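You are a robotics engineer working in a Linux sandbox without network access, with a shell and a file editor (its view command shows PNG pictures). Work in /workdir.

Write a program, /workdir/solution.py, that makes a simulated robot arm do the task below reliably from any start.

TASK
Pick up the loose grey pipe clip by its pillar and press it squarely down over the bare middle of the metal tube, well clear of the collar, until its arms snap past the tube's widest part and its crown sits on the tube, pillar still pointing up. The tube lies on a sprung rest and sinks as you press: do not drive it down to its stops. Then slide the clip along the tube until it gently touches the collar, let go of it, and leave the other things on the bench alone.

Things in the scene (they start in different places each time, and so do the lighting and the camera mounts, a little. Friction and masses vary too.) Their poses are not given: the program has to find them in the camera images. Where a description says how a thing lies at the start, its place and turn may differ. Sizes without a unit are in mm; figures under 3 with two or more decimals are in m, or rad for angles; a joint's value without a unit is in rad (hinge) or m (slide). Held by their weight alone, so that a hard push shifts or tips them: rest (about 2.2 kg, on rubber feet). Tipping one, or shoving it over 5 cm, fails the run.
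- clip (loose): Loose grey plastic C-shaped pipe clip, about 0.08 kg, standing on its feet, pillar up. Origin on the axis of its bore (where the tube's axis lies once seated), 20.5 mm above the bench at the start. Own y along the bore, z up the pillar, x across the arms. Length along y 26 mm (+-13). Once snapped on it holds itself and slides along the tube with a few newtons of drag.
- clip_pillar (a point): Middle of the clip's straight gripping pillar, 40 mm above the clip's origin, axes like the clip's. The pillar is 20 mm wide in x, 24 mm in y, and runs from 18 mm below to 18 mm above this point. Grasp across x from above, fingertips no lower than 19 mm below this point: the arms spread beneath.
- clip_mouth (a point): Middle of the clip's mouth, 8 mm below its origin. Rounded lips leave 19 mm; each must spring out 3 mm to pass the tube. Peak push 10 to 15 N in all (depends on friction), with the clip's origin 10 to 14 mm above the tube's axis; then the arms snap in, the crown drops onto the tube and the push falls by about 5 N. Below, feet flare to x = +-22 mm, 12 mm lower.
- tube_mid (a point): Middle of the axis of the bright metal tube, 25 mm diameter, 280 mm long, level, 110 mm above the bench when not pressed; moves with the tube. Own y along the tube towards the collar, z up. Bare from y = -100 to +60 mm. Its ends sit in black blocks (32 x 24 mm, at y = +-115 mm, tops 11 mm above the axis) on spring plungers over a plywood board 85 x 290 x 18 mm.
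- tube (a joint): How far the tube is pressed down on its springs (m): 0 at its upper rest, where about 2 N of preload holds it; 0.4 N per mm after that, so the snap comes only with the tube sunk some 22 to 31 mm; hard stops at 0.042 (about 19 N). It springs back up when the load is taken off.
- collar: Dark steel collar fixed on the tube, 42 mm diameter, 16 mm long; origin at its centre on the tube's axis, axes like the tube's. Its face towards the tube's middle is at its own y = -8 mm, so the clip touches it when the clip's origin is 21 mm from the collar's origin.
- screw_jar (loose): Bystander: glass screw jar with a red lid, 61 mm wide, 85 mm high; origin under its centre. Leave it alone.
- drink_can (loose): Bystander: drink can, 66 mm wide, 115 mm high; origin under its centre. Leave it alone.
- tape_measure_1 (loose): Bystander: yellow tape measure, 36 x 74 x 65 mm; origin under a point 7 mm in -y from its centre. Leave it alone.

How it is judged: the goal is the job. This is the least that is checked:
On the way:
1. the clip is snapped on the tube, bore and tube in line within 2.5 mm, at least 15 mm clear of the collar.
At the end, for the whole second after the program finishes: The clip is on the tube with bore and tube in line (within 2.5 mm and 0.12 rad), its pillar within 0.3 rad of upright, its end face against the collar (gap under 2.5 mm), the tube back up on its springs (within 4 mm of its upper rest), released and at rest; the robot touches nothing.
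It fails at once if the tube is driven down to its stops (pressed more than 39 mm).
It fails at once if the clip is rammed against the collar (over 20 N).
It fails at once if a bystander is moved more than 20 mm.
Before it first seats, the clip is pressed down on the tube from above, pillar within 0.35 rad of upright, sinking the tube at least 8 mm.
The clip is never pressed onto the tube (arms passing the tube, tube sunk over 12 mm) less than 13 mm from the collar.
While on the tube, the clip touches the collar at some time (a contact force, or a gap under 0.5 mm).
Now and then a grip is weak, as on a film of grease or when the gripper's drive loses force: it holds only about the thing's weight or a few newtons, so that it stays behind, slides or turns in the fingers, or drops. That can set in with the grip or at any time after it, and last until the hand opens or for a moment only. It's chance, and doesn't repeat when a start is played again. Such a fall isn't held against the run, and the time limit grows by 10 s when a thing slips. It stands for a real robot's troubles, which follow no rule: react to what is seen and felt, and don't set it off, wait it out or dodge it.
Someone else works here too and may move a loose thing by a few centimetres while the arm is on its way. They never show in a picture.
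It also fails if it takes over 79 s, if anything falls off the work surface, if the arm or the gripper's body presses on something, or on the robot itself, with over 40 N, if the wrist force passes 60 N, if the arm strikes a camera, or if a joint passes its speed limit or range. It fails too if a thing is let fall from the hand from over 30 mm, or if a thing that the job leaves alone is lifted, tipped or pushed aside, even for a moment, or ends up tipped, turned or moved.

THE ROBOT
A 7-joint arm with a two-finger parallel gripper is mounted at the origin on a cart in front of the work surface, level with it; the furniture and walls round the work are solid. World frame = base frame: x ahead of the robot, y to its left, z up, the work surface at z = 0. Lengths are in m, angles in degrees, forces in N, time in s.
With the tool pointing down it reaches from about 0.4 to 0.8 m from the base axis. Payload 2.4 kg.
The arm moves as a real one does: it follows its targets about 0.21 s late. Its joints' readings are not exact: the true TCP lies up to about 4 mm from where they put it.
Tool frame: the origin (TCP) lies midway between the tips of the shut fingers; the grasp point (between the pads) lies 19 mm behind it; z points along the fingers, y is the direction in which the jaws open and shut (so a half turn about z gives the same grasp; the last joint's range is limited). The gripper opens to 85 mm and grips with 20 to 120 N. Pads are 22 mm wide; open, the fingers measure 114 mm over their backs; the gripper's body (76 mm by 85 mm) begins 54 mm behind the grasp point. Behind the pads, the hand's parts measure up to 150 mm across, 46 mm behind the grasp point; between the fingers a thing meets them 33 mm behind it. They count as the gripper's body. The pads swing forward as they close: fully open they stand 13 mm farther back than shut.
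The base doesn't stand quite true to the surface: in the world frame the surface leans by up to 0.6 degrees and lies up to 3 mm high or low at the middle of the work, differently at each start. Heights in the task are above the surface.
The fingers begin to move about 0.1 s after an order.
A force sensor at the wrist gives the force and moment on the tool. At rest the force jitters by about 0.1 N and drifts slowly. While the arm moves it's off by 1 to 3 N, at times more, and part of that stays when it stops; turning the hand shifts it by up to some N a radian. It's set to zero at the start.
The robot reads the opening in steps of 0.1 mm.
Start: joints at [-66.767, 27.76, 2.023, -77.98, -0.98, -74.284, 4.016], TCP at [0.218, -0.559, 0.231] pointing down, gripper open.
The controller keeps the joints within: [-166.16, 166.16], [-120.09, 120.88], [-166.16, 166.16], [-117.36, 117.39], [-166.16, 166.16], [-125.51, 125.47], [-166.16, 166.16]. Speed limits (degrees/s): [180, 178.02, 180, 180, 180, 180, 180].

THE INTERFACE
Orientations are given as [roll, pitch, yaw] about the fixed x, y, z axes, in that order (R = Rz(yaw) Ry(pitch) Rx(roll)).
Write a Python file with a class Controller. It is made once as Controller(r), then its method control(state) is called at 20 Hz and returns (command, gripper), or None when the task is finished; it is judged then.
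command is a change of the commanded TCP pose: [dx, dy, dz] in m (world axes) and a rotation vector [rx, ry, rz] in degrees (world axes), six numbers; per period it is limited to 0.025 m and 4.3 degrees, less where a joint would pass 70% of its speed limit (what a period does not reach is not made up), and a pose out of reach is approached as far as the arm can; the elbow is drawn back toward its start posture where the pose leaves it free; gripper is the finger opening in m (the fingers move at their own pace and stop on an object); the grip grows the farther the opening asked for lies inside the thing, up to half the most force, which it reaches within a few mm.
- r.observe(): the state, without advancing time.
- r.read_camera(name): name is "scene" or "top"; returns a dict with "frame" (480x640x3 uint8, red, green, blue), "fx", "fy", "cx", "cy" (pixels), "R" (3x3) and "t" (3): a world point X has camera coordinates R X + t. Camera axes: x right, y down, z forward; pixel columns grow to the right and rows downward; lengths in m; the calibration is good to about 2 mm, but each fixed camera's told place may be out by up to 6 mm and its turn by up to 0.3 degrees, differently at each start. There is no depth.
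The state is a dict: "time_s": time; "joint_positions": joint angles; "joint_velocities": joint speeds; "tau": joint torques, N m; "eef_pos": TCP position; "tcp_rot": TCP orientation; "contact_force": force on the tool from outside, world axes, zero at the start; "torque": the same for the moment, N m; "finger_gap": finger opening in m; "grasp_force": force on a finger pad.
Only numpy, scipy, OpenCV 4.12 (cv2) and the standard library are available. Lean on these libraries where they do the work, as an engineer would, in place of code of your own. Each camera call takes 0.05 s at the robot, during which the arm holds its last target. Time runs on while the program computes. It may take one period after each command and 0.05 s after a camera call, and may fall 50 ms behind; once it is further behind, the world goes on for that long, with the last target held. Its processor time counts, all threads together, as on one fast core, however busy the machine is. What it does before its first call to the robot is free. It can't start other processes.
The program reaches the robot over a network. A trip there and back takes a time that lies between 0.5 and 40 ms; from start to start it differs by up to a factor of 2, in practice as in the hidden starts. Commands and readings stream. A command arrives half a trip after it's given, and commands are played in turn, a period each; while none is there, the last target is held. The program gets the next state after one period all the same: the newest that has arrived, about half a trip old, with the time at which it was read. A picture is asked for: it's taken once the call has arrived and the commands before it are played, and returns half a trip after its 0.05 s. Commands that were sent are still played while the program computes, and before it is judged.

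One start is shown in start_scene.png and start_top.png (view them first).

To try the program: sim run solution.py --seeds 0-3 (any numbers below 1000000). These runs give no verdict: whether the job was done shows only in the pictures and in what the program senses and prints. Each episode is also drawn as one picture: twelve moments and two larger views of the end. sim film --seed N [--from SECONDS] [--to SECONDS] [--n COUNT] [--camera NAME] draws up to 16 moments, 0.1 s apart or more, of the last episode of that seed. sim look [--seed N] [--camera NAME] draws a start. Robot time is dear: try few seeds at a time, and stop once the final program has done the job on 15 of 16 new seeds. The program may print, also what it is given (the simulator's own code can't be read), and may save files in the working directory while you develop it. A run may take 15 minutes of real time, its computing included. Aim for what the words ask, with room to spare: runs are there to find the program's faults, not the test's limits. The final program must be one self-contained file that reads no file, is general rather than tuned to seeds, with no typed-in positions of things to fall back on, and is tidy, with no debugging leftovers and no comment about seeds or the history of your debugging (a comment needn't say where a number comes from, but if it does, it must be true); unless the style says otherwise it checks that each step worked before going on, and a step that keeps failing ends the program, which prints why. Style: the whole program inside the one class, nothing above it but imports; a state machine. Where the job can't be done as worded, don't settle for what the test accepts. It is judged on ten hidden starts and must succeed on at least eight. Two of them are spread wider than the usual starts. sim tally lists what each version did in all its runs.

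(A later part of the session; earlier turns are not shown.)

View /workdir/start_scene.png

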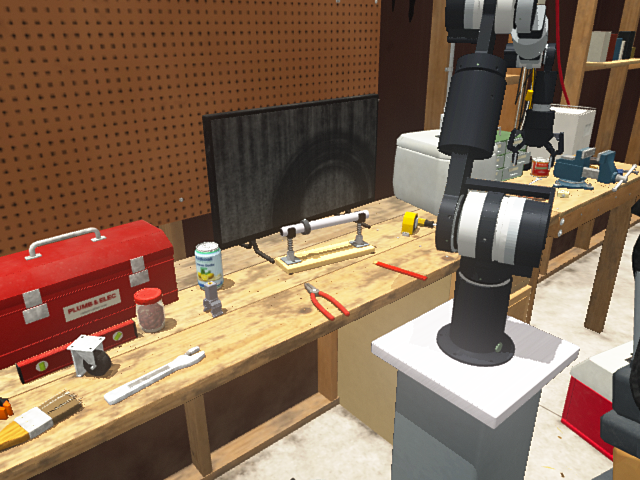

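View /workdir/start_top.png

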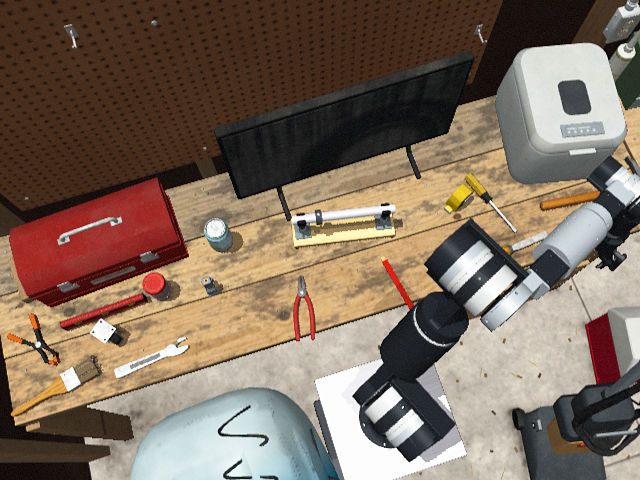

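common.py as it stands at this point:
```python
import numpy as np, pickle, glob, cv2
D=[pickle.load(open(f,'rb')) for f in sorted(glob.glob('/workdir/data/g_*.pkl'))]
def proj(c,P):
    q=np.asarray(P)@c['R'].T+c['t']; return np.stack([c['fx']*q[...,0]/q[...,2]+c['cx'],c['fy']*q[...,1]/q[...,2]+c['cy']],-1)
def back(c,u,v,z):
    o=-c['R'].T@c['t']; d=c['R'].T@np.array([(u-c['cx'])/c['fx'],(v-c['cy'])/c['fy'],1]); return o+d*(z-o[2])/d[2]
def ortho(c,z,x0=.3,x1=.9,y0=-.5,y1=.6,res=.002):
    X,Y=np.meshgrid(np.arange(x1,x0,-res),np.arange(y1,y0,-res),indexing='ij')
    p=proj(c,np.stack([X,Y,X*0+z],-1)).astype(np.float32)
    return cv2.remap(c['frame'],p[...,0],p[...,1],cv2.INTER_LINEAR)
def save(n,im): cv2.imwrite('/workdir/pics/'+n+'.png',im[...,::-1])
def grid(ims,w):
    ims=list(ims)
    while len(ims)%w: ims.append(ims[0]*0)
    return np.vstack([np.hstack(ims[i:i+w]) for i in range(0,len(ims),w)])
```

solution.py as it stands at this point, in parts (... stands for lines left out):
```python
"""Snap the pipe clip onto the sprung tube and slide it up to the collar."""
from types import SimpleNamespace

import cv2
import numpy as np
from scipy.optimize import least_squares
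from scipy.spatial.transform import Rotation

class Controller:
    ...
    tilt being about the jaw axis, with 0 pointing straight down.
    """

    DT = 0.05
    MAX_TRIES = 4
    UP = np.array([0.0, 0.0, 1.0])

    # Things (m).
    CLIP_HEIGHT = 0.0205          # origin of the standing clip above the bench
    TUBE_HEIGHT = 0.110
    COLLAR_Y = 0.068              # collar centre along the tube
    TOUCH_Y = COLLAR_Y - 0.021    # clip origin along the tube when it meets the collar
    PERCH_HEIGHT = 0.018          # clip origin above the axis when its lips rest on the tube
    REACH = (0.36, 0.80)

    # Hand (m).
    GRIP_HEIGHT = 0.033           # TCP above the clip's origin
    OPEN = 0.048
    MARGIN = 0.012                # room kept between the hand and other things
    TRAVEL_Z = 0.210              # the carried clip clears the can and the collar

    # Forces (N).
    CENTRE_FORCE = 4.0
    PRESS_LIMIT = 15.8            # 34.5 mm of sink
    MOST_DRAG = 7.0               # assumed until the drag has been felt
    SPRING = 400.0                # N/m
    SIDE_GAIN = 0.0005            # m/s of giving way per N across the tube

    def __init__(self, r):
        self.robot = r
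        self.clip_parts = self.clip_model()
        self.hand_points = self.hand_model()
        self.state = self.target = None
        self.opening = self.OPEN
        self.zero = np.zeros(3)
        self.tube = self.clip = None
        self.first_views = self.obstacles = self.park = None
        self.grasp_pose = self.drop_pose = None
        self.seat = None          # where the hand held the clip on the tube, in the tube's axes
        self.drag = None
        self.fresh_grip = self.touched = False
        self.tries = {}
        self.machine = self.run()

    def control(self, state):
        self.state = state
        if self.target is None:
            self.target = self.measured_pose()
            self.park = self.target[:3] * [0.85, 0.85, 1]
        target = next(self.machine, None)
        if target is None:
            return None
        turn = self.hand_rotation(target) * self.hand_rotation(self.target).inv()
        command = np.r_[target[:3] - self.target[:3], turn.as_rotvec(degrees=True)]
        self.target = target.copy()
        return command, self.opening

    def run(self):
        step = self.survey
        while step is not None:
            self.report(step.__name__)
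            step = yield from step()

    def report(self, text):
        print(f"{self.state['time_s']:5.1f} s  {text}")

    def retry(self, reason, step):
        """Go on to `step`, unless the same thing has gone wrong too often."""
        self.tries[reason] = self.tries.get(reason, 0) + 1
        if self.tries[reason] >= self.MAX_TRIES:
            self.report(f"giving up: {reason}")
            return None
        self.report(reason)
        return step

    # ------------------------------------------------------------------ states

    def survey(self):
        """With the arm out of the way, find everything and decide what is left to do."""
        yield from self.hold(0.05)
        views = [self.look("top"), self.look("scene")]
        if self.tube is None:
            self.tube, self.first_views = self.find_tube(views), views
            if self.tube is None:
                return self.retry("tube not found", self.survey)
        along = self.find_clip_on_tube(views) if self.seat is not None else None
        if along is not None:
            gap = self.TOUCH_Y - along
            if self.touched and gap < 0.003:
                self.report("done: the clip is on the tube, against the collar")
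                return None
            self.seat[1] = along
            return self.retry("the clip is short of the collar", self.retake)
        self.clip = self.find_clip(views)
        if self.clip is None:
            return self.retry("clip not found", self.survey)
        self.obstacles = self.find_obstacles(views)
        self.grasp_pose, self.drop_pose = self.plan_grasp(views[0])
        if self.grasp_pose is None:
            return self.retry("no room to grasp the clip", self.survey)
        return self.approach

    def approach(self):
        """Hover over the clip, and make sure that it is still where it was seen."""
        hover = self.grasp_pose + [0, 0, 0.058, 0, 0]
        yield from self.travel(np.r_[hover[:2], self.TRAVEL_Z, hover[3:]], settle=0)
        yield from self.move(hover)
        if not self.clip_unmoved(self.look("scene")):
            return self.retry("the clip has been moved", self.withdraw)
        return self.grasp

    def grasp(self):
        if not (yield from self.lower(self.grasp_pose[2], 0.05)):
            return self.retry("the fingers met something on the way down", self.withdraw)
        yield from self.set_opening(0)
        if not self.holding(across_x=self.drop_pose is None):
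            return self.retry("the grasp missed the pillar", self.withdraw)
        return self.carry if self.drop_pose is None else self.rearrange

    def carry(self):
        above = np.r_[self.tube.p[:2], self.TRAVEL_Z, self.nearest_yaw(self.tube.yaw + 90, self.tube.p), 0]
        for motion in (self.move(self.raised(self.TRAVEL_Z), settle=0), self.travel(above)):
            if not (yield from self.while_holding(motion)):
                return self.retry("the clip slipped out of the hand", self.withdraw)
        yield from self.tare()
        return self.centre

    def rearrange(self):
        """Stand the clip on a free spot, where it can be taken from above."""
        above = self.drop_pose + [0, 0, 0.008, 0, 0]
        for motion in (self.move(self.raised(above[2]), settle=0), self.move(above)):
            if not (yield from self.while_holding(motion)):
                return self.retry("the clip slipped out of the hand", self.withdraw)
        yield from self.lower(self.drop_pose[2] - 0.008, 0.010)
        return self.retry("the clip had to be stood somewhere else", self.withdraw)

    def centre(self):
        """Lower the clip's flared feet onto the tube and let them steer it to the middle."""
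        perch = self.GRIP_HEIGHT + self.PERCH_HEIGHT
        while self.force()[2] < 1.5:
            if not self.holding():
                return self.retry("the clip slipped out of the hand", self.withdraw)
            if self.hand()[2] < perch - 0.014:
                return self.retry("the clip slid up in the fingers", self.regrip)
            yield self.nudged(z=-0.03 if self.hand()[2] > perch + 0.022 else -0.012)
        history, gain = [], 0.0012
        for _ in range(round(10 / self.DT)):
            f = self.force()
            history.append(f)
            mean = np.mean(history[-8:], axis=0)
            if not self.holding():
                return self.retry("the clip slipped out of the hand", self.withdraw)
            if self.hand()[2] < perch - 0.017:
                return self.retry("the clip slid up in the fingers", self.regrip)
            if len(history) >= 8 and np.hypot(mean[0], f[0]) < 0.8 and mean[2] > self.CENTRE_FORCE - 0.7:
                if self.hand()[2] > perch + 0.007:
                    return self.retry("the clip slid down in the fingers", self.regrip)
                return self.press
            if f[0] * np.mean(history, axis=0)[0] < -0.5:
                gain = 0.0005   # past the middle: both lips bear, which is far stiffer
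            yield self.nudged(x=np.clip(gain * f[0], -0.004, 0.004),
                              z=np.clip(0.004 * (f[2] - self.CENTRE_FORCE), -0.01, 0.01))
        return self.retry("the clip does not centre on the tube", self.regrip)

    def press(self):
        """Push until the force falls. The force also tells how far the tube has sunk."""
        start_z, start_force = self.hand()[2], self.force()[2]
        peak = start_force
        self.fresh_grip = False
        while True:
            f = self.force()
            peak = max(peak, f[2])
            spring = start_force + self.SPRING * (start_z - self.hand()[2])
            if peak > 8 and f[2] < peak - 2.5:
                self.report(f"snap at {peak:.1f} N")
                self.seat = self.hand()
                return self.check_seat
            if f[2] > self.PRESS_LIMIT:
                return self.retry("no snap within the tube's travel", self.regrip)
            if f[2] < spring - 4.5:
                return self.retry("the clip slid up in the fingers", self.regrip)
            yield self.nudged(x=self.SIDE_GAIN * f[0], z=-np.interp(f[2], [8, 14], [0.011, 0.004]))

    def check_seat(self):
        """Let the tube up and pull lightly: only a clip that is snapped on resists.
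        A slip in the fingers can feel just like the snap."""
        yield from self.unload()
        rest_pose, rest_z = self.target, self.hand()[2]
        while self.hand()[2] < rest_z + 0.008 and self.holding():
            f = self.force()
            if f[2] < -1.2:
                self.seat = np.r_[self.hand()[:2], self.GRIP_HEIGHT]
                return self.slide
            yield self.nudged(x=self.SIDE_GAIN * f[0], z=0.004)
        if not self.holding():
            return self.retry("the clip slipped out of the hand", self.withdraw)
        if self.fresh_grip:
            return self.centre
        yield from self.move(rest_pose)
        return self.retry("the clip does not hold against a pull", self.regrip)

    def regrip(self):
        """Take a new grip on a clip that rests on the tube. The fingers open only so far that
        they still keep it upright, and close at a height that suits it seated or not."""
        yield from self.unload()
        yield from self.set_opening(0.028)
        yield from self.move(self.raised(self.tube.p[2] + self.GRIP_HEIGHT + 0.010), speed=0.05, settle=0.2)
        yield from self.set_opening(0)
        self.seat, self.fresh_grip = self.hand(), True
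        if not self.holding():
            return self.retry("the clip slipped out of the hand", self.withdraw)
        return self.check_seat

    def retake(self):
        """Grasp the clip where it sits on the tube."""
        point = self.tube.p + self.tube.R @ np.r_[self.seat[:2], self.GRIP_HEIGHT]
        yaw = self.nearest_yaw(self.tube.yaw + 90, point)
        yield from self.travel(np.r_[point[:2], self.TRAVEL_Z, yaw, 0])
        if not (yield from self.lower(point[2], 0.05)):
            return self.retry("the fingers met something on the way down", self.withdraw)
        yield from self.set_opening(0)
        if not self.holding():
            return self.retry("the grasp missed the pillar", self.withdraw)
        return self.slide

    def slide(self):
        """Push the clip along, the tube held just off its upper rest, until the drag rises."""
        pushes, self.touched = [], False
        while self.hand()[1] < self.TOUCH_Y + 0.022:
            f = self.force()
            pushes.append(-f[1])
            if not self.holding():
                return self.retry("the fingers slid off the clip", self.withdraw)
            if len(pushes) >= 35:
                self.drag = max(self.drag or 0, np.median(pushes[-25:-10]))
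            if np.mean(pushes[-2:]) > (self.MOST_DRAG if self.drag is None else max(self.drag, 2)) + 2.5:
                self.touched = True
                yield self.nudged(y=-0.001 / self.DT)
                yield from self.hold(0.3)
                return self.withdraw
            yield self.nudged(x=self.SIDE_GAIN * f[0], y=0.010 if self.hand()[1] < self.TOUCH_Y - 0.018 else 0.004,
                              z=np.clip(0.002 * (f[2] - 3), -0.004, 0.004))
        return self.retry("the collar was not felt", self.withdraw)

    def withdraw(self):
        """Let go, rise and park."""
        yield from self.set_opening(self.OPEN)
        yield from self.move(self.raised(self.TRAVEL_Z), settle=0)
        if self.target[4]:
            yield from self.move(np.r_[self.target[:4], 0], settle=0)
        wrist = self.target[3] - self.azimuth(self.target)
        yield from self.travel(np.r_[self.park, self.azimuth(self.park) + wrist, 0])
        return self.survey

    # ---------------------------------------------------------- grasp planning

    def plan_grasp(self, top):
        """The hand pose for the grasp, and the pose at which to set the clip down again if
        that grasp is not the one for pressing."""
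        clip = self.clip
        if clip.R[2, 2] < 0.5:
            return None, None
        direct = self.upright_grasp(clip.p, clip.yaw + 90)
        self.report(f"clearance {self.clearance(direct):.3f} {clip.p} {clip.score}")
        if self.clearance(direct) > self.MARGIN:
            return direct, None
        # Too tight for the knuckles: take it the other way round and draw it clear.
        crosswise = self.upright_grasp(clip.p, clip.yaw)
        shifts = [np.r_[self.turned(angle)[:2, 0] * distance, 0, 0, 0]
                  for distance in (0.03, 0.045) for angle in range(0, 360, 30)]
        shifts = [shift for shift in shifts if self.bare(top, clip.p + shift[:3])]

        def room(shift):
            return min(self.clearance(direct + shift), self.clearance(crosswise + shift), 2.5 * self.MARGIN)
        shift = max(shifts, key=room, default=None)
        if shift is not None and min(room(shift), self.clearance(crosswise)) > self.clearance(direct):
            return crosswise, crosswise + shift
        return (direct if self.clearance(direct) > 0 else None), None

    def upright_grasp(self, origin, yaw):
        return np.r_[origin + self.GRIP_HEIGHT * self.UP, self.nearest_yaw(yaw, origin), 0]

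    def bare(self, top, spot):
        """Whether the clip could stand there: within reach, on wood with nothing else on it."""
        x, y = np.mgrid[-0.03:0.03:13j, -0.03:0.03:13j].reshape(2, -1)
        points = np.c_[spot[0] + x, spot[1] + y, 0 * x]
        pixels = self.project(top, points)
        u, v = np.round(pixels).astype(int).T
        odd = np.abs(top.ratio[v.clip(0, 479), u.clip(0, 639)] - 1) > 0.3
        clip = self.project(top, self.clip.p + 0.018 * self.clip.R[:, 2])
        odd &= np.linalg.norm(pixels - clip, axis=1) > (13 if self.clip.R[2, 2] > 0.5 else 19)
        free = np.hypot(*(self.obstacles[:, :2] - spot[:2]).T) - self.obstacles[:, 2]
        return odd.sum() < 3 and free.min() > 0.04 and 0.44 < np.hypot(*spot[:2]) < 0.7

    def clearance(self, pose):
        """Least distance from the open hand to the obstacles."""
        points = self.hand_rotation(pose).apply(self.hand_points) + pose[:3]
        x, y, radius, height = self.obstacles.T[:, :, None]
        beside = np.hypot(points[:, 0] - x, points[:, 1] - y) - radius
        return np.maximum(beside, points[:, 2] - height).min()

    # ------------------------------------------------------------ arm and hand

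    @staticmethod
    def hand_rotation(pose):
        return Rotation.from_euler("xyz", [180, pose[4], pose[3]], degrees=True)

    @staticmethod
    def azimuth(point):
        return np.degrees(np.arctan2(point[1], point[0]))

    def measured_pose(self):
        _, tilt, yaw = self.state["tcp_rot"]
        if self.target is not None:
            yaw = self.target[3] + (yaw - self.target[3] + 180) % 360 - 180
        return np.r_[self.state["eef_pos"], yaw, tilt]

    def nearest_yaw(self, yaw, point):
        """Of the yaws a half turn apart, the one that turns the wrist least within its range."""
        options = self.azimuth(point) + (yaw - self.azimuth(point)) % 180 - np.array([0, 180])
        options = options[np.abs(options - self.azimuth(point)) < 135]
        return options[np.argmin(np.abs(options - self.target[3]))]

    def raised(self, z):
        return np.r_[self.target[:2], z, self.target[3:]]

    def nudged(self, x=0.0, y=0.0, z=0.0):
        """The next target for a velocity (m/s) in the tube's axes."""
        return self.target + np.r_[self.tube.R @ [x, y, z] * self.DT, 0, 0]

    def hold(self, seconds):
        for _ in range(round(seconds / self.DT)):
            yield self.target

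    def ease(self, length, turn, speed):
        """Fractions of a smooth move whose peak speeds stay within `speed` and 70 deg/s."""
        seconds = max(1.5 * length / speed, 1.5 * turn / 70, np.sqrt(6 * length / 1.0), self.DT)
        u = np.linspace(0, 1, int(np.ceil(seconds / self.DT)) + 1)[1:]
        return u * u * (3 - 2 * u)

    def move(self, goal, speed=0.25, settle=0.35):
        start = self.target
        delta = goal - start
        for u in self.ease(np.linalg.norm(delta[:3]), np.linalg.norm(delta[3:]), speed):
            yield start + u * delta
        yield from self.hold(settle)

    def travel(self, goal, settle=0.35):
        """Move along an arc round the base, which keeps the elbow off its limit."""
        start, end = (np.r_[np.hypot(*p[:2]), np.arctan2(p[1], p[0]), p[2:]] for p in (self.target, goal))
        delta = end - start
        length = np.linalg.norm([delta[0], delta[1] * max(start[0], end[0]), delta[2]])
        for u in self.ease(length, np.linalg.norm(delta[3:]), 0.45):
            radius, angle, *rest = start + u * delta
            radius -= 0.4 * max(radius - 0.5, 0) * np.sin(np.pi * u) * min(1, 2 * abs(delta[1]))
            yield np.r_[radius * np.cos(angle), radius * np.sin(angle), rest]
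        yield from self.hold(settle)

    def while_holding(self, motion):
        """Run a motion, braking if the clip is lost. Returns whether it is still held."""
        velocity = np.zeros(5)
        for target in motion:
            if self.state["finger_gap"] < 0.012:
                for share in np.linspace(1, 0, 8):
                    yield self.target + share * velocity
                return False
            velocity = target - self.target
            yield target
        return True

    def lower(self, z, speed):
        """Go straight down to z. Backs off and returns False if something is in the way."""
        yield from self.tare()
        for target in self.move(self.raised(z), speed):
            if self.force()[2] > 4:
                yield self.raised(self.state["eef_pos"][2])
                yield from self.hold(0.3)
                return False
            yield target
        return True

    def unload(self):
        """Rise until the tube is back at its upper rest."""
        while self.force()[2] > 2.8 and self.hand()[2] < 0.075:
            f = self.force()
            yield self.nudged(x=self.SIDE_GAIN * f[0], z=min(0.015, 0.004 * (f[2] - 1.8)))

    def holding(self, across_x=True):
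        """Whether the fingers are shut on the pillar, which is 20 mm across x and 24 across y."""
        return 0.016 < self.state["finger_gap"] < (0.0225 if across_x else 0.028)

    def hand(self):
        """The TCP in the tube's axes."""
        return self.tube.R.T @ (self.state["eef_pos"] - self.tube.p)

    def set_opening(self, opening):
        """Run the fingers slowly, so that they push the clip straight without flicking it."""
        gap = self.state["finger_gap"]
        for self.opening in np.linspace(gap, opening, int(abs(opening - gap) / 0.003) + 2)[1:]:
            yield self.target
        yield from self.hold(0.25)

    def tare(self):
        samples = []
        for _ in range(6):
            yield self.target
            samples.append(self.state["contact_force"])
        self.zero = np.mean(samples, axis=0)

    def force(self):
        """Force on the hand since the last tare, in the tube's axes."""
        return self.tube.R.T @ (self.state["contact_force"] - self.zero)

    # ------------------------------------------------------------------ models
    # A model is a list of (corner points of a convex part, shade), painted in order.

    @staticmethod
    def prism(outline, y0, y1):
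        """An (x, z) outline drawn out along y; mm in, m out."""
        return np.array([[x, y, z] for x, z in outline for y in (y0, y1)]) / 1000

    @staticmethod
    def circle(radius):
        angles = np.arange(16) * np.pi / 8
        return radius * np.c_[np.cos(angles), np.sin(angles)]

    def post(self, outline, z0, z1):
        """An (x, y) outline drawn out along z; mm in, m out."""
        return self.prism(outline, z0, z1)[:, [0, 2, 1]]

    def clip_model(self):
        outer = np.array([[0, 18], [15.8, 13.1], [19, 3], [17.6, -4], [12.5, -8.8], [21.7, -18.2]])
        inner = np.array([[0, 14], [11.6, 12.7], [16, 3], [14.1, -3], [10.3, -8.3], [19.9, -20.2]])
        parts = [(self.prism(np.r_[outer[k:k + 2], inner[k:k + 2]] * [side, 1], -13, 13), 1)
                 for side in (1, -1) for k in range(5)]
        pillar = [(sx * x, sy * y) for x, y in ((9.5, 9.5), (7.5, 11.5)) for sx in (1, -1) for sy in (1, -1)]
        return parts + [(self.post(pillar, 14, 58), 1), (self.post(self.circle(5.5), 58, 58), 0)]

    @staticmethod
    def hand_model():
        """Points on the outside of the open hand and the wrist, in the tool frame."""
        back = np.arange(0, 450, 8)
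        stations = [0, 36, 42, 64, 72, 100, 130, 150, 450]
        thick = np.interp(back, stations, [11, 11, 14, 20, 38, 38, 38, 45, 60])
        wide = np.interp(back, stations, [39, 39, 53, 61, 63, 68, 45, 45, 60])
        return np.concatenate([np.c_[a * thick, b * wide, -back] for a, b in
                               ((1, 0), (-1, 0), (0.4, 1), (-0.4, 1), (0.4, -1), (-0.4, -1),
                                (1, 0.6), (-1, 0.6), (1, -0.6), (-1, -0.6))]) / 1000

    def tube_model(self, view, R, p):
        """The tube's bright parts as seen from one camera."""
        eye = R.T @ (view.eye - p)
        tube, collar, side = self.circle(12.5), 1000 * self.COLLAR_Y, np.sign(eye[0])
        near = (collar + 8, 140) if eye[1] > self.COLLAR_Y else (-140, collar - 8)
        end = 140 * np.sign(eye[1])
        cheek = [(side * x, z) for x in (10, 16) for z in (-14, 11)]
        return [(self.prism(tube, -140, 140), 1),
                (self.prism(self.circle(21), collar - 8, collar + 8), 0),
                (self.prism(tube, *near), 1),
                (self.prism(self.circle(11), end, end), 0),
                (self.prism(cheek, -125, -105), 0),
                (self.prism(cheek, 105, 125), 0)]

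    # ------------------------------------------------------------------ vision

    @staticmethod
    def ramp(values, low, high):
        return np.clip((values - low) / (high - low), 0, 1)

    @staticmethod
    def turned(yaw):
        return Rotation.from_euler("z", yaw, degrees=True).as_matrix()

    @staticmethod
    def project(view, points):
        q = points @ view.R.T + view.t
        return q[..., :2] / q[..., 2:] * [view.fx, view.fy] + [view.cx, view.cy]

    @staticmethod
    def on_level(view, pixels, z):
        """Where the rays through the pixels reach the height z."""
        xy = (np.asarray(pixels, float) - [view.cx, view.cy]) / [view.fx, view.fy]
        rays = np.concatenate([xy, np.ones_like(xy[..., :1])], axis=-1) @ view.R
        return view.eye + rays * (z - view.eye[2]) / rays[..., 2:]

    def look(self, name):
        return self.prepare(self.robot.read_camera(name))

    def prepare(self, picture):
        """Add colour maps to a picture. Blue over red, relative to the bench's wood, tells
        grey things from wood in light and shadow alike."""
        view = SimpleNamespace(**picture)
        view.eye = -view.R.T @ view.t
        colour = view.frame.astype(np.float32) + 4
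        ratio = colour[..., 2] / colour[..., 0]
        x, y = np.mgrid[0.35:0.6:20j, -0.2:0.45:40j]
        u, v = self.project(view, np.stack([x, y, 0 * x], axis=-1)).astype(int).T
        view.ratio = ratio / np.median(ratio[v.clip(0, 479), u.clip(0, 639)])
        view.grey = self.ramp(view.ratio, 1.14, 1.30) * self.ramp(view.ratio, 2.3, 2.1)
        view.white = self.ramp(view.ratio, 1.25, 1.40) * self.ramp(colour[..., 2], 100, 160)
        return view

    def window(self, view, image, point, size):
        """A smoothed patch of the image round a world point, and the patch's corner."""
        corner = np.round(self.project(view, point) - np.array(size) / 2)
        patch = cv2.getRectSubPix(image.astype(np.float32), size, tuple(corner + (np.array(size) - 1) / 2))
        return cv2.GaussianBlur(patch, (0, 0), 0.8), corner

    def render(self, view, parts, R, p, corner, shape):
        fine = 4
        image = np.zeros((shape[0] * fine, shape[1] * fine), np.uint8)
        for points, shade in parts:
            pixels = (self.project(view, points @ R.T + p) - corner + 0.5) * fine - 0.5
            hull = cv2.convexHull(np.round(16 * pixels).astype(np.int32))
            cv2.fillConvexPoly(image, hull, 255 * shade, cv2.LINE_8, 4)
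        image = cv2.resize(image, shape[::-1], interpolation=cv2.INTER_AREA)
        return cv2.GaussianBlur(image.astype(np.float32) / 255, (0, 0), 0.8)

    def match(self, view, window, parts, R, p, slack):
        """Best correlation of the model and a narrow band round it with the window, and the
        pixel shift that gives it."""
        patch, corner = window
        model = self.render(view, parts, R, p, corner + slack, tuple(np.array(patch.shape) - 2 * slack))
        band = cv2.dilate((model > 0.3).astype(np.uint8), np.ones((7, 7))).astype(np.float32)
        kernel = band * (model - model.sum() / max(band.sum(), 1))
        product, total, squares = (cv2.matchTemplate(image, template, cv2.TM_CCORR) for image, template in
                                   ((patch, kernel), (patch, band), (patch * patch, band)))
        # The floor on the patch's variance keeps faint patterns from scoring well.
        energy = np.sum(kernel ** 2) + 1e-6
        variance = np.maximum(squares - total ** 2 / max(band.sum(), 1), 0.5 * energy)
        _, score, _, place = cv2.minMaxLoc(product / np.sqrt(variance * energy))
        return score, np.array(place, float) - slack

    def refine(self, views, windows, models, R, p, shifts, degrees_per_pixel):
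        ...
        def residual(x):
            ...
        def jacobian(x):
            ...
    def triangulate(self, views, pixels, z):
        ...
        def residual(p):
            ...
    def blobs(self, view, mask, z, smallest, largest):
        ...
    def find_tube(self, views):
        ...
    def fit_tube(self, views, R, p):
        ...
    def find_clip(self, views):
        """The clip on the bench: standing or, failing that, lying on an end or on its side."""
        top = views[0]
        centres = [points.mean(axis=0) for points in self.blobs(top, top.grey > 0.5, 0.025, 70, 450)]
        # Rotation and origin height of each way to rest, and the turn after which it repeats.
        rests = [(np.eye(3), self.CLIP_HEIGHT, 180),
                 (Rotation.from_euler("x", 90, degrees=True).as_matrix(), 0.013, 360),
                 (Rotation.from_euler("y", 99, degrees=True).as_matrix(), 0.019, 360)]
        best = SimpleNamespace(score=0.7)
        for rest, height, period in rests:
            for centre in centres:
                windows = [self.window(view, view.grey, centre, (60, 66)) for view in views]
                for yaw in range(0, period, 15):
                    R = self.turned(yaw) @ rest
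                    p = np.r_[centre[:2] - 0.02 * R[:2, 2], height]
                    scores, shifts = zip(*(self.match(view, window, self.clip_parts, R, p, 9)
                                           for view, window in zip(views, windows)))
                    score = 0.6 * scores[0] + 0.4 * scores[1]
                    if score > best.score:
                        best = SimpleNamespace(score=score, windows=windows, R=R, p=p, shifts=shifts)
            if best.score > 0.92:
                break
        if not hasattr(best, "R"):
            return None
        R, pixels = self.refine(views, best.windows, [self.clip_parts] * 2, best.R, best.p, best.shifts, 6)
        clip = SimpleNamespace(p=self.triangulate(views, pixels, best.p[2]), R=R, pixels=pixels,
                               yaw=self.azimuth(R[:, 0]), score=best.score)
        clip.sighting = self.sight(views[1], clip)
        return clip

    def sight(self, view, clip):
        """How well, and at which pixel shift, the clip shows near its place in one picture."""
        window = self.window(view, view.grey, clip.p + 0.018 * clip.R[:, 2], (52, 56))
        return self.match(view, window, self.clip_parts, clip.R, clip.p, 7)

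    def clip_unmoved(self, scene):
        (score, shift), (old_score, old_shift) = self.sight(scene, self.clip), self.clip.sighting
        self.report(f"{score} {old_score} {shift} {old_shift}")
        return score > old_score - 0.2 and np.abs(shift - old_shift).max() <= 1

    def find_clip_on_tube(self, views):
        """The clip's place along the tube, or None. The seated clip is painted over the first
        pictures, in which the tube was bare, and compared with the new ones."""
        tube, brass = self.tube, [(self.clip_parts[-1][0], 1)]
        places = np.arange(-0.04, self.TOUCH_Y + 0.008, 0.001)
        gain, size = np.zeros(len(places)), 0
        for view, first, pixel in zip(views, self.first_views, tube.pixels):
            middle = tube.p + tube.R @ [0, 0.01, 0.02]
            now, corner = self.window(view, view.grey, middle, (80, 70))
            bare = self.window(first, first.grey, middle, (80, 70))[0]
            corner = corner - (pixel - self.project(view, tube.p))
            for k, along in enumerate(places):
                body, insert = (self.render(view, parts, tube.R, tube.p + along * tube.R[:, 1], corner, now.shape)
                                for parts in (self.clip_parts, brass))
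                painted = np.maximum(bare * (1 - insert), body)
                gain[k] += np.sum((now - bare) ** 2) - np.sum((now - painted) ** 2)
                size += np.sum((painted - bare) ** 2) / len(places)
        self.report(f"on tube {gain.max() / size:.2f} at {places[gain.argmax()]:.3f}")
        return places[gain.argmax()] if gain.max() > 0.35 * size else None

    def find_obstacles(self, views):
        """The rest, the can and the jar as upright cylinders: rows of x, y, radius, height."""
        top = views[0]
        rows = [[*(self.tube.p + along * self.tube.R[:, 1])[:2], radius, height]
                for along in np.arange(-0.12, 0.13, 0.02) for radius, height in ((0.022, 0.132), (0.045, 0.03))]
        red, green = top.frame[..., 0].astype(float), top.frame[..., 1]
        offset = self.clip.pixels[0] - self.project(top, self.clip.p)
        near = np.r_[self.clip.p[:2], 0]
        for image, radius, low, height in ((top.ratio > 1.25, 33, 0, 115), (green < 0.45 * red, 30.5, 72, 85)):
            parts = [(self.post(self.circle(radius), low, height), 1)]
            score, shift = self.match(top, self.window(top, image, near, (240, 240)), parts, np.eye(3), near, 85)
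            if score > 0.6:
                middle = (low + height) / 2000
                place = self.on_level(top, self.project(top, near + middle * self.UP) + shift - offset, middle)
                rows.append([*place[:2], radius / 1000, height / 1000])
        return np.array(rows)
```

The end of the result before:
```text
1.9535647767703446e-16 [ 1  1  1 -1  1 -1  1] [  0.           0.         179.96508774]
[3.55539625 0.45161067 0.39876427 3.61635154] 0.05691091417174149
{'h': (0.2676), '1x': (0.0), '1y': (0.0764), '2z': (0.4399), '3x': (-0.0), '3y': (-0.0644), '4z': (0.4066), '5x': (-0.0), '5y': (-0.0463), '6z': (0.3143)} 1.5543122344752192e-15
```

```bash
cd /workdir; cat > edit3.py <<'E'
s=open('solution.py').read()
def rep(a,b):
    global s
    assert a in s,a
    s=s.replace(a,b)
a=s.index('    # Things (m).'); b=s.index('    def run(self):')
s=s[:a]+'''    # Things (m).
    CLIP_HEIGHT = 0.0205          # origin of the standing clip above the bench
    PERCH_HEIGHT = 0.018          # clip origin above the axis when its lips rest on the tube
    TUBE_HEIGHT = 0.110
    COLLAR_Y = 0.068              # collar centre along the tube
    TOUCH_Y = COLLAR_Y - 0.021    # clip origin along the tube when it meets the collar

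    # Arm and hand (m).
    SHOULDER, UPPER_ARM, FOREARM, WRIST = 0.268, 0.440, 0.407, 0.314
    REACH = (0.36, 0.80)          # things are looked for at these distances from the base
    WRIST_X_LIMIT = 0.55          # a leaning wrist stays in front of the things at the back
    GRIP_HEIGHT = 0.033           # TCP above the clip's origin
    OPEN = 0.050
    MARGIN = 0.012                # room kept between the hand and other things
    TRAVEL_Z = 0.210              # the carried clip clears the can and the collar

    # Forces (N).
    CENTRE_FORCE = 4.0
    PRESS_LIMIT = 15.8            # 34.5 mm of sink
    MOST_DRAG = 6.0               # assumed until the drag has been felt
    FIRM_GRIP = 40.0
    SPRING = 400.0                # N/m

    def __init__(self, r):
        self.robot = r
        self.clip_parts = self.clip_model()
        self.hand_points = self.hand_model()
        self.state = self.target = self.commanded = self.start_azimuth = None
        self.opening = self.OPEN
        self.readings = deque(maxlen=3)
        self.zero = np.zeros(3)
        self.tube = self.clip = self.obstacles = None
        self.first_views = self.free_wood = None
        self.grasp_pose = self.drop_pose = None
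        self.seat = None          # where the hand last had the clip on the tube, in the tube's axes
        self.drag = None
        self.fresh_grip = self.touched = False
        self.tries = Counter()
        self.machine = self.run()

    def control(self, state):
        self.state = state
        self.readings.append(state["contact_force"])
        if self.target is None:
            self.commanded = self.measured()
            self.target = np.r_[state["eef_pos"], state["tcp_rot"][2], 0]
            self.start_azimuth = self.azimuth(self.target)
        target = next(self.machine, None)
        if target is None:
            return None
        self.target = target
        position, rotation = self.commanded
        step = self.capped(target[:3] - position, 0.024)
        turn = self.capped((self.hand_rotation(target) * rotation.inv()).as_rotvec(degrees=True), 4.0)
        self.commanded = position + step, Rotation.from_rotvec(turn, degrees=True) * rotation
        return np.r_[step, turn], self.opening

'''+s[b:]
rep("from types import","from collections import Counter, deque\nfrom types import")
rep("self.tries[reason] = self.tries.get(reason, 0) + 1","self.tries[reason] += 1")
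a=s.index('    # ------------------------------------------------------------------ states'); b=s.index('    # ------------------------------------------------------------------ models')
s=s[:a]+'''    # ------------------------------------------------------------------ states

    def survey(self):
        """With the arm out of the way, find everything and decide what is left to do."""
        yield from self.hold(self.DT)
        views = [self.look("top"), self.look("scene")]
        if self.tube is None:
            self.tube, self.first_views = self.find_tube(views), views
            if self.tube is None:
                return self.retry("tube not found", self.survey)
        along = self.find_clip_on_tube(views) if self.seat is not None else None
        if along is not None:
            if self.touched and along > self.TOUCH_Y - 0.003:
                self.report("done: the clip is on the tube, against the collar")
                return None
            self.seat[1] = along
            return self.retry("the clip is not yet against the collar", self.retake)
        self.clip = self.find_clip(views)
        if self.clip is None:
            return self.retry("clip not found", self.withdraw)
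        self.obstacles = self.find_obstacles(views[0])
        self.free_wood = self.find_free_wood(views[0])
        return self.approach

    def approach(self):
        """Choose a grasp, hover over it, and make sure that the clip is still there."""
        plan = self.plan_standing() if self.standing(self.clip.R) else self.plan_lying()
        if plan is None:
            return self.retry("no room to grasp the clip", self.withdraw)
        self.grasp_pose, self.drop_pose = plan
        yield from self.fly_to(self.grasp_pose)
        yield from self.move(self.raised(self.grasp_pose[2] + 0.058))
        if not self.clip_in_place(self.look("scene")):
            return self.retry("the clip is not where it was", self.withdraw)
        return self.grasp

    def grasp(self):
        yield from self.set_opening(self.OPEN)
        standing = self.standing(self.clip.R)
        arrived = yield from self.lower(self.grasp_pose[2], 0.06 if standing else 0.04)
        # Beside a lying clip the fingertips may just reach the bench.
        if not arrived and (standing or self.target[2] > self.grasp_pose[2] + 0.005):
            return self.retry("the fingers met something on the way down", self.withdraw)
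        yield from self.set_opening(0)
        if not self.holding(across_x=self.drop_pose is None):
            return self.retry("the grasp missed the pillar", self.withdraw)
        return self.lift

    def lift(self):
        """Lift the clip; if the grip goes slack meanwhile, put it back and grasp anew."""
        just_a_shift = self.drop_pose is not None and np.allclose(self.drop_pose[3:], self.grasp_pose[3:])
        height = self.grasp_pose[2] + 0.012 if just_a_shift else self.TRAVEL_Z
        if (yield from self.guarded(self.move(self.raised(height), settle=0), self.firm)):
            return self.carry if self.drop_pose is None else self.set_down
        yield from self.hold(0.2)
        if not self.holding(across_x=False):
            return self.retry("the clip slipped out of the hand", self.withdraw)
        yield from self.move(self.raised(min(self.target[2], self.grasp_pose[2] + 0.02)), settle=0.2)
        yield from self.lower(self.grasp_pose[2], 0.02)
        return self.retry("the grip went slack", self.grasp)

    def set_down(self):
        """Leave the clip on a free spot, in a pose that is better to grasp."""
        drop, clip = self.drop_pose, self.clip
        motions = [self.fly_to(drop)] if self.target[2] > self.TRAVEL_Z - 0.01 else []
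        for motion in motions + [self.move(drop + [0, 0, 0.012, 0, 0])]:
            if not (yield from self.guarded(motion, lambda: self.holding(across_x=False))):
                return self.retry("the clip slipped out of the hand", self.withdraw)
        yield from self.lower(drop[2] - 0.008, 0.012)
        turn = self.hand_rotation(drop) * self.hand_rotation(self.grasp_pose).inv()
        R, p = turn.as_matrix() @ clip.R, drop[:3] + turn.apply(clip.p - self.grasp_pose[:3])
        if self.standing(R):
            R, p[2] = self.turned(self.azimuth(R[:, 0])), clip.bench + self.CLIP_HEIGHT
        clip.R, clip.p, clip.least_score, clip.slack = R, p, 0.6, 5
        yield from self.let_go()
        return self.retry("the clip had to be set down and taken again", self.approach)

    def carry(self):
        above = np.r_[self.tube.p, self.nearest_yaw(self.tube.yaw + 90, self.tube.p), 0]
        if not (yield from self.guarded(self.fly_to(above), self.holding)):
            return self.retry("the clip slipped out of the hand", self.withdraw)
        yield from self.hold(0.35)
        yield from self.tare()
        return self.centre

    def centre(self):
        """Lower the clip's flared feet onto the tube and let them steer it to the middle."""
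        perch = self.GRIP_HEIGHT + self.PERCH_HEIGHT
        self.seat = self.hand()
        while self.force()[2] < 1.5 and self.hand()[2] > perch - 0.008 and self.holding():
            yield self.nudged(z=-0.03 if self.hand()[2] > perch + 0.022 else -0.012)
        history = deque(maxlen=8)
        for _ in range(round(10 / self.DT)):
            f, sunk = self.force(), perch - self.hand()[2]
            history.append(f)
            mean = np.mean(history, axis=0)
            centred = len(history) == history.maxlen and np.hypot(mean[0], f[0]) < 0.8
            if not self.holding():
                return self.retry("the clip slipped out of the hand", self.withdraw)
            if sunk > 0.012 or (centred and not self.firm()):
                return self.retry("the clip slides up in the fingers", self.regrip)
            if centred and mean[2] > self.CENTRE_FORCE - 0.7:
                if sunk < -0.004:
                    return self.retry("the clip has slid down in the fingers", self.regrip)
                return self.press
            yield self.nudged(x=self.give_way(0.002), z=np.clip(0.004 * (f[2] - self.CENTRE_FORCE), -0.01, 0.01))
        return self.retry("the clip does not centre on the tube", self.regrip)

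    def press(self):
        """Push until the force falls. The force also tells how far the tube has sunk."""
        start_z, start_force = self.hand()[2], self.force()[2]
        peak = start_force
        self.fresh_grip = False
        while True:
            push = self.force()[2]
            peak = max(peak, push)
            expected = start_force + self.SPRING * (start_z - self.hand()[2])
            if peak > 9 and push < peak - 2.5:
                self.report(f"the push falls from {peak:.1f} N")
                return self.check_seat
            if push > self.PRESS_LIMIT:
                return self.retry("no snap within the tube's travel", self.regrip)
            if not self.firm() or push < expected - (3 if peak <= 9 else 7):
                return self.retry("the clip slides up in the fingers", self.regrip)
            yield self.nudged(x=self.give_way(), z=-np.interp(push, [8, 14], [0.011, 0.004]))

    def check_seat(self):
        """Let the tube up and pull lightly: only a clip that is snapped on resists.
        A slip in the fingers can feel just like the snap."""
        yield from self.unload()
        rest_pose, rest_z = self.target, self.hand()[2]
        while self.hand()[2] < rest_z + 0.006 and self.holding():
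            if self.force()[2] < -1.2:
                self.seat = self.hand()
                yield self.raised(self.state["eef_pos"][2] - 0.002)
                yield from self.hold(0.3)
                if self.seat[2] < self.GRIP_HEIGHT - 0.007:
                    return self.retry("the fingertips are too low to pass the collar", self.regrip)
                return self.slide
            yield self.nudged(x=self.give_way(), z=0.0015 if self.force()[2] > 0.5 else 0.004)
        if not self.holding():
            return self.retry("the clip slipped out of the hand", self.withdraw)
        if self.fresh_grip and self.firm():
            return self.centre
        yield from self.move(rest_pose)
        return self.retry("the clip does not hold against a pull", self.regrip)

    def regrip(self):
        """Take a new grip on a clip that rests on the tube. The fingers open only so far that
        they still keep it upright, and close at a height that suits it seated or not."""
        yield from self.unload()
        yield from self.set_opening(0.028)
        yield from self.move(self.raised(self.tube.p[2] + self.GRIP_HEIGHT + 0.011), speed=0.05, settle=0.2)
        yield from self.set_opening(0)
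        self.fresh_grip = True
        if not self.holding():
            return self.retry("the clip slipped out of the hand", self.withdraw)
        return self.check_seat

    def retake(self):
        """Grasp the clip where it sits on the tube."""
        point = self.tube.p + self.tube.R @ np.r_[self.seat[:2], self.GRIP_HEIGHT]
        yield from self.set_opening(0.04)
        yield from self.fly_to(np.r_[point, self.nearest_yaw(self.tube.yaw + 90, point), 0])
        yield from self.hold(0.35)
        if not (yield from self.lower(point[2], 0.06)):
            return self.retry("the fingers met something on the way down", self.withdraw)
        yield from self.set_opening(0)
        if not self.holding():
            return self.retry("the grasp missed the pillar", self.withdraw)
        self.fresh_grip = True
        return self.check_seat

    def slide(self):
        """Push the clip along, the tube held just off its upper rest, until the drag rises."""
        pushes, self.touched = [], False
        while self.hand()[1] < self.TOUCH_Y + 0.020:
            f = self.force()
            pushes.append(-f[1])
            if not self.holding():
                return self.retry("the fingers slid off the clip", self.withdraw)
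            if not self.firm():
                return self.retry("the grip went slack", self.regrip)
            if len(pushes) >= 35:
                self.drag = max(self.drag or 2.0, np.median(pushes[-25:-10]))
            if pushes[-1] > (self.drag or self.MOST_DRAG) + 2.5:
                self.touched = True
                yield self.nudged(y=-0.001 / self.DT)
                yield from self.hold(0.3)
                return self.withdraw
            yield self.nudged(x=self.give_way(), y=0.010 if self.hand()[1] < self.TOUCH_Y - 0.016 else 0.004,
                              z=np.clip(0.002 * (f[2] - 3), -0.004, 0.004))
        return self.retry("the collar was not felt", self.withdraw)

    def withdraw(self):
        """Let go and swing towards the start, out of the cameras' way."""
        yield from self.let_go()
        azimuth = max(self.azimuth(self.target) - 60, self.start_azimuth)
        yaw = self.target[3] + azimuth - self.azimuth(self.target)
        yield from self.fly_to(np.r_[0.5 * self.turned(azimuth)[:, 0], yaw, 0])
        yield from self.hold(0.3)
        return self.survey

    # ---------------------------------------------------------- grasp planning
    # A plan is the hand pose for the grasp and, unless that is the grasp to press with,
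    # the hand pose at which to set the clip down again.

    @staticmethod
    def standing(R):
        return R[2, 2] > 0.5

    def plan_standing(self):
        p, yaw = self.clip.p, self.azimuth(self.clip.R[:, 0])
        direct, crosswise = (np.r_[p + self.GRIP_HEIGHT * self.UP, self.nearest_yaw(yaw + turn, p), 0]
                             for turn in (90, 0))
        self.report(f"clearance {self.clearance(direct):.3f} {p} {self.clip.score}")
        if self.clearance(direct) > self.MARGIN:
            return direct, None
        # Too tight for the knuckles: take it the other way round and draw it clear.
        shifts = [np.r_[self.turned(angle)[:2, 0] * distance, 0, 0, 0]
                  for distance in (0.03, 0.045) for angle in range(0, 360, 30)]
        shifts = [shift for shift in shifts if self.free(p + shift[:3], 0.04) and self.reachable(direct + shift)]

        def room(shift):
            return min(self.clearance(direct + shift), self.clearance(crosswise + shift), 2.5 * self.MARGIN)

        shift = max(shifts, key=room, default=None)
        if shift is not None and min(room(shift), self.clearance(crosswise)) > max(self.clearance(direct), 0):
            return crosswise, crosswise + shift
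        return (direct, None) if self.clearance(direct) > 0 else None

    def plan_lying(self):
        """Take a fallen clip with the hand leaning towards the pillar's top, and stand it up
        by leaning the other way. Failing that, first lay it where that can be done."""
        clip = self.clip
        self.report(f"lying {clip.p} {clip.R[:, 2]} {clip.score}")
        heading = self.azimuth(clip.R[:, 2])
        swing = np.degrees(np.arccos(clip.R[2, 2]))
        spots = [np.array([x, y]) for x in np.arange(0.33, 0.43, 0.03) for y in np.arange(0.2, 0.4, 0.03)]
        spots = sorted((spot for spot in spots if self.free(spot, 0.075)),
                       key=lambda spot: np.linalg.norm(spot - clip.p[:2]))
        for lean, side in product((45, 30, 15, 0), (1, -1)):
            grasp = self.leaning(self.lying_grip(lean), heading, side, lean)
            if not self.possible(grasp, self.MARGIN if lean else 0.003):
                continue
            # The hand is left leaning along the bench or out over its front edge.
            for spot, direction in product(spots, (120, 105, -105)):
                if lean:
                    drop = self.leaning(np.r_[spot, 0], direction, -side, min(swing - lean, 75))
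                else:
                    drop = self.leaning(np.r_[spot, 0], direction, side, 0)
                turn = self.hand_rotation(drop) * self.hand_rotation(grasp).inv()
                corners = np.concatenate([points for points, _ in self.clip_parts]) @ clip.R.T + clip.p
                drop[2] = clip.bench - turn.apply(corners - grasp[:3])[:, 2].min()
                if self.possible(drop if lean else self.leaning(drop[:3], direction, side, 45), self.MARGIN):
                    return grasp, drop
        return None

    def lying_grip(self, lean):
        """Where the TCP goes for the pads to hold a lying pillar and stay off the bench."""
        clip, lean = self.clip, np.radians(lean)
        middle = clip.p + 0.038 * clip.R[:, 2]
        z = clip.bench + 0.008 + 0.011 * np.sin(lean)
        return np.r_[middle[:2] + clip.R[:2, 2] * (z - middle[2]) * np.tan(lean), z]

    def leaning(self, point, direction, side, lean):
        """The pose whose wrist leans in `direction`; `side` picks one of its two half turns."""
        yaw = direction + (0 if side > 0 else 180)
        return np.r_[point, self.azimuth(point) + (yaw - self.azimuth(point) + 180) % 360 - 180, side * lean]

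    def possible(self, pose, margin):
        return abs(pose[3] - self.azimuth(pose)) < 135 and self.reachable(pose) and self.clearance(pose) > margin

    def reachable(self, pose):
        """Whether elbow and wrist stay well within their ranges, the elbow being up."""
        tool = self.hand_rotation(pose)
        wrist = pose[:3] - tool.apply([0, 0, self.WRIST]) - self.SHOULDER * self.UP
        span = np.linalg.norm(wrist)
        if not 0.452 < span < 0.82 or wrist[0] > max(pose[0] + 0.001, self.WRIST_X_LIMIT):
            return False
        pitch = np.arccos(wrist[2] / span) + np.arccos(
            (span ** 2 + self.FOREARM ** 2 - self.UPPER_ARM ** 2) / (2 * span * self.FOREARM))
        forearm = Rotation.from_euler("ZY", [np.arctan2(wrist[1], wrist[0]), pitch])
        twist, bend, spin = (forearm.inv() * tool * Rotation.from_euler("z", np.pi)).as_euler("ZYZ", degrees=True)
        return abs(twist) < 110 and 15 < bend < 118 and abs(spin) < 150

    def clearance(self, pose):
        """Least distance from the open hand to the obstacles."""
        points = self.hand_rotation(pose).apply(self.hand_points) + pose[:3]
        x, y, radius, height = self.obstacles.T[:, :, None]
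        beside = np.hypot(points[:, 0] - x, points[:, 1] - y) - radius
        return np.maximum(beside, points[:, 2] - height).min()

    def free(self, spot, room):
        """Whether the bench is bare round the spot, with so much room to the obstacles."""
        points, bare = self.free_wood
        near = np.linalg.norm(points - spot[:2], axis=1) < 0.036
        gaps = np.linalg.norm(self.obstacles[:, :2] - spot[:2], axis=1) - self.obstacles[:, 2]
        return near.any() and bare[near].mean() > 0.97 and gaps.min() > room

    # ------------------------------------------------------------ arm and hand

    @staticmethod
    def hand_rotation(pose):
        return Rotation.from_euler("xyz", [180, pose[4], pose[3]], degrees=True)

    @staticmethod
    def azimuth(point):
        return np.degrees(np.arctan2(point[1], point[0]))

    @staticmethod
    def capped(vector, most):
        return vector * most / max(np.linalg.norm(vector), most)

    def measured(self):
        return np.array(self.state["eef_pos"]), Rotation.from_euler("xyz", self.state["tcp_rot"], degrees=True)

    def hand(self):
        """The TCP in the tube's axes."""
        return self.tube.R.T @ (self.state["eef_pos"] - self.tube.p)

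    def force(self):
        """Force on the hand since the last tare, in the tube's axes, without impact spikes."""
        return self.tube.R.T @ (np.median(self.readings, axis=0) - self.zero)

    def holding(self, across_x=True):
        """Whether the fingers are shut on the pillar, which is 20 mm across x and 24 across y."""
        return 0.016 < self.state["finger_gap"] < (0.0222 if across_x else 0.028)

    def firm(self):
        return self.holding(across_x=False) and self.state["grasp_force"] > self.FIRM_GRIP

    def nearest_yaw(self, yaw, point):
        """Of the yaws a half turn apart, the one that turns the wrist least within its range."""
        options = self.azimuth(point) + (yaw - self.azimuth(point)) % 180 - np.array([0, 180])
        options = options[np.abs(options - self.azimuth(point)) < 135]
        return options[np.argmin(np.abs(options - self.target[3]))]

    def raised(self, z):
        return np.r_[self.target[:2], z, self.target[3:]]

    def nudged(self, x=0.0, y=0.0, z=0.0):
        """The next target for a velocity (m/s) in the tube's axes."""
        return self.target + np.r_[self.tube.R @ [x, y, z] * self.DT, 0, 0]

    def give_way(self, gain=0.0012):
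        """Velocity across the tube that relieves the side force. Drawing the target back
        towards the hand keeps it from winding up against the tube."""
        lead = self.tube.R[:, 0] @ (self.target[:3] - self.state["eef_pos"])
        return np.clip(gain * self.force()[0], -0.008, 0.008) - 4 * lead

    def hold(self, seconds):
        for _ in range(round(seconds / self.DT)):
            yield self.target

    def ease(self, length, turn, speed):
        """Fractions of a smooth move that stays within `speed`, 70 deg/s and 1 m/s^2."""
        seconds = max(1.5 * length / speed, 1.5 * turn / 70, np.sqrt(6 * length), self.DT)
        u = np.linspace(0, 1, int(np.ceil(seconds / self.DT)) + 1)[1:]
        return u * u * (3 - 2 * u)

    def move(self, goal, speed=0.25, settle=0.35):
        start = self.target
        delta = goal - start
        for u in self.ease(np.linalg.norm(delta[:3]), np.linalg.norm(delta[3:]), speed):
            yield start + u * delta
        yield from self.hold(settle)

    def fly_to(self, goal):
        """Go to above the goal at travel height. The hand points down on the way and follows
        an arc round the base, clear of the elbow's limit and of the things at the back."""
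        yield from self.move(np.r_[self.target[:4], 0], settle=0)
        start, end = (np.r_[np.hypot(*p[:2]), np.arctan2(p[1], p[0]), z, p[3], 0]
                      for p, z in ((self.target, self.target[2]), (goal, self.TRAVEL_Z)))
        delta = end - start
        length = np.linalg.norm([delta[0], delta[1] * max(start[0], end[0]), delta[2]])
        for u in self.ease(length, abs(delta[3]), 0.45):
            radius, angle, *rest = start + u * delta
            radius -= 0.6 * max(radius - 0.5, 0) * np.sin(np.pi * u) * min(1, 2 * abs(delta[1]))
            yield np.r_[radius * np.cos(angle), radius * np.sin(angle), rest]
        yield from self.move(np.r_[self.target[:4], goal[4]], settle=0)

    def guarded(self, motion, condition):
        """Run a motion while the condition holds, else brake. Returns whether it held."""
        velocity = np.zeros(5)
        for target in motion:
            if not condition():
                for share in np.linspace(1, 0, 6):
                    yield self.target + share * velocity
                return False
            velocity = target - self.target
            yield target
        return True

    def tare(self):
        """Zero the force with the arm at rest, and make up any motion that it left out."""
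        samples = []
        for _ in range(6):
            yield self.target
            samples.append(self.state["contact_force"])
        self.zero = np.mean(samples, axis=0)
        (position, rotation), (wanted, wanted_rotation) = self.measured(), self.commanded
        if np.linalg.norm(position - wanted) > 0.003 or (rotation * wanted_rotation.inv()).magnitude() > 0.02:
            self.report("making up a shortfall in the last move")
            self.commanded = position, rotation
            yield from self.hold(1.0)
            self.zero = np.mean(self.readings, axis=0)

    def lower(self, z, speed):
        """Go straight down to z. Stops and returns False if something is in the way."""
        yield from self.tare()
        for target in self.move(self.raised(z), speed):
            if self.force()[2] > 3.5:
                yield self.raised(self.state["eef_pos"][2] + 0.0005)
                yield from self.hold(0.4)
                return False
            yield target
        return True

    def unload(self):
        """Rise until the tube is almost back at its upper rest."""
        while self.force()[2] > 3 and self.hand()[2] < 0.075:
            yield self.nudged(x=self.give_way(), z=min(0.015, 0.004 * (self.force()[2] - 2.5)))

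    def set_opening(self, opening):
        """Run the fingers slowly, so that they push the clip straight without flicking it."""
        if opening == self.opening:
            return
        gap = self.state["finger_gap"]
        for self.opening in np.linspace(gap, opening, int(abs(opening - gap) / 0.003) + 2)[1:]:
            yield self.target
        yield from self.hold(0.25)

    def let_go(self):
        yield from self.set_opening(max(self.opening, 0.04))
        yield from self.move(self.raised(max(self.target[2], self.TRAVEL_Z)), settle=0)

'''+s[b:]
rep("from types import","from itertools import product\nfrom types import")
rep("product, total, squares =","overlap, total, squares =");rep("minMaxLoc(product /","minMaxLoc(overlap /")
rep('''        back = np.arange(0, 450, 8)
        stations = [0, 36, 42, 64, 72, 100, 130, 150, 450]
        thick = np.interp(back, stations, [11, 11, 14, 20, 38, 38, 38, 45, 60])
        wide = np.interp(back, stations, [39, 39, 53, 61, 63, 68, 45, 45, 60])
''','''        back = np.arange(0, 360, 6)
        stations = [0, 36, 42, 64, 72, 100, 130, 150, 250, 270]
        thick = np.interp(back, stations, [11, 11, 14, 20, 38, 38, 38, 45, 45, 100])
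        wide = np.interp(back, stations, [40, 40, 54, 62, 64, 68, 45, 45, 45, 100])
''')
rep('''        clip = SimpleNamespace(p=self.triangulate(views, pixels, best.p[2]), R=R, pixels=pixels,
                               yaw=self.azimuth(R[:, 0]), score=best.score)
        clip.sighting = self.sight(views[1], clip)
''','''        p = self.triangulate(views, pixels, best.p[2])
        clip = SimpleNamespace(p=p, R=R, top_pixel=pixels[0], bench=p[2] - best.p[2], score=best.score, slack=1)
        score, clip.shift = self.sight(views[1], clip)
        clip.least_score = score - 0.2
''')
a=s.index("    def clip_unmoved"); b=s.index("    def find_clip_on_tube")
s=s[:a]+'''    def clip_in_place(self, scene):
        score, shift = self.sight(scene, self.clip)
        self.report(f"{score} {self.clip.least_score} {shift} {self.clip.shift}")
        return score > self.clip.least_score and np.abs(shift - self.clip.shift).max() <= self.clip.slack

'''+s[b:]
rep("(52, 56))\n        return self.match(view, window, self.clip_parts, clip.R, clip.p, 7)","(62, 64))\n        return self.match(view, window, self.clip_parts, clip.R, clip.p, 10)")
rep("def find_obstacles(self, views):","def find_obstacles(self, top):")
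rep('''        top = views[0]
        rows =''','''        rows =''')
rep("self.clip.pixels[0] - self","self.clip.top_pixel - self")
rep("(240, 240)), parts, np.eye(3), near, 85)","(330, 330)), parts, np.eye(3), near, 130)")
s+='''
    def find_free_wood(self, top):
        """A grid over the bench, and which of its points show nothing but wood or the clip."""
        x, y = np.mgrid[0.27:0.7:0.005, -0.1:0.6:0.005].reshape(2, -1)
        pixels = self.project(top, np.c_[x, y, 0 * x])
        u, v = np.round(pixels).astype(int).T
        corners = np.concatenate([points for points, _ in self.clip_parts]) @ self.clip.R.T + self.clip.p
        outline = self.project(top, corners) + self.clip.top_pixel - self.project(top, self.clip.p)
        bare = (np.abs(top.ratio - 1) < 0.3).astype(np.uint8)
        hull = cv2.convexHull(np.round(outline).astype(np.int32))
        cv2.fillConvexPoly(bare, hull, 1)
        cv2.polylines(bare, [hull], True, 1, 4)
        return np.c_[x, y], bare[v.clip(0, 479), u.clip(0, 639)] > 0
'''
open('solution.py','w').write(s)
E
python3 edit3.py; cat > tp.py <<'E'
from common import *; import time, collections
from solution import Controller, Rotation
C=Controller(None); C.state={'time_s':0}; C.target=np.zeros(5); C.report=lambda t:0
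rng=np.random.default_rng(0); cnt=collections.Counter(); tm=0
for i,d in enumerate(D):
    v=[C.prepare(d[n]) for n in('top','scene')]; C.tube=C.find_tube(v); c=C.clip=C.find_clip(v); C.obstacles=C.find_obstacles(v[0]); C.free_wood=C.find_free_wood(v[0])
    pl=C.plan_standing(); print(i,C.obstacles[26:,:2].round(2).tolist(),pl and pl[1] is not None and (pl[1]-pl[0]).round(3))
    p0=c.p.copy()
    for k in range(20):
        u=rng.uniform(0,.6); c.p=p0*(1-u)+C.tube.p*u+rng.normal(0,.02,3); c.p[2]=.013
        c.R=C.turned(rng.uniform(0,360))@Rotation.from_euler(*[('x',90),('y',99)][k%2],degrees=True).as_matrix()
        t=time.time(); pl=C.plan_lying(); tm=max(tm,time.time()-t)
        near=(np.linalg.norm(C.obstacles[:,:2]-c.p[:2],axis=1)-C.obstacles[:,2]).min()<.03
        cnt[('near' if near else 'open',pl and abs(pl[0][4]))]+=1
print(cnt,tm)
E
python3 tp.py | sed 's/np.float64//g;s/np.True_//'
```

```text
0 [[0.59, 0.28], [0.5, 0.47]] False
1 [[0.59, 0.26], [0.51, 0.48]] False
2 [[0.57, 0.31], [0.49, 0.46]] False
3 [[0.57, 0.31], [0.5, 0.42]] False
4 [[0.59, 0.32], [0.45, 0.52]] False
5 [[0.6, 0.32], [0.5, 0.48]] False
6 [[0.58, 0.29], [0.52, 0.43]] [-0.03  0.    0.    0.    0.  ]
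7 [[0.6, 0.29], [0.52, 0.48]] False
8 [[0.61, 0.28], [0.49, 0.48]] False
9 [[0.6, 0.26], [0.49, 0.45]] False
10 [[0.6, 0.3], [0.49, 0.47]] False
11 [[0.66, 0.31], [0.49, 0.48]] False
12 [[0.61, 0.29], [0.52, 0.49]] False
13 [[0.63, 0.26], [0.53, 0.5]] False
14 [[0.71, 0.32], [0.51, 0.49]] False
15 [[0.58, 0.32], [0.51, 0.47]] False
16 [[0.57, 0.29], [0.52, 0.47]] False
17 [[0.62, 0.32], [0.52, 0.48]] False
18 [[0.57, 0.29], [0.49, 0.47]] [-0.015  0.026  0.     0.     0.   ]
19 [[0.63, 0.27], [0.5, 0.5]] [-0.045  0.     0.     0.     0.   ]
20 [[0.63, 0.28], [0.5, 0.46]] False
21 [[0.61, 0.29], [0.51, 0.45]] False
22 [[0.57, 0.28], [0.48, 0.48]] False
23 [[0.62, 0.32], [0.52, 0.48]] False
Counter({('open', (0.0)): 141, ('open', None): 102, ('open', (45.0)): 72, ('open', (15.0)): 68, ('near', None): 45, ('open', (30.0)): 32, ('near', (0.0)): 9, ('near', (45.0)): 7, ('near', (15.0)): 4}) 0.014833211898803711
```

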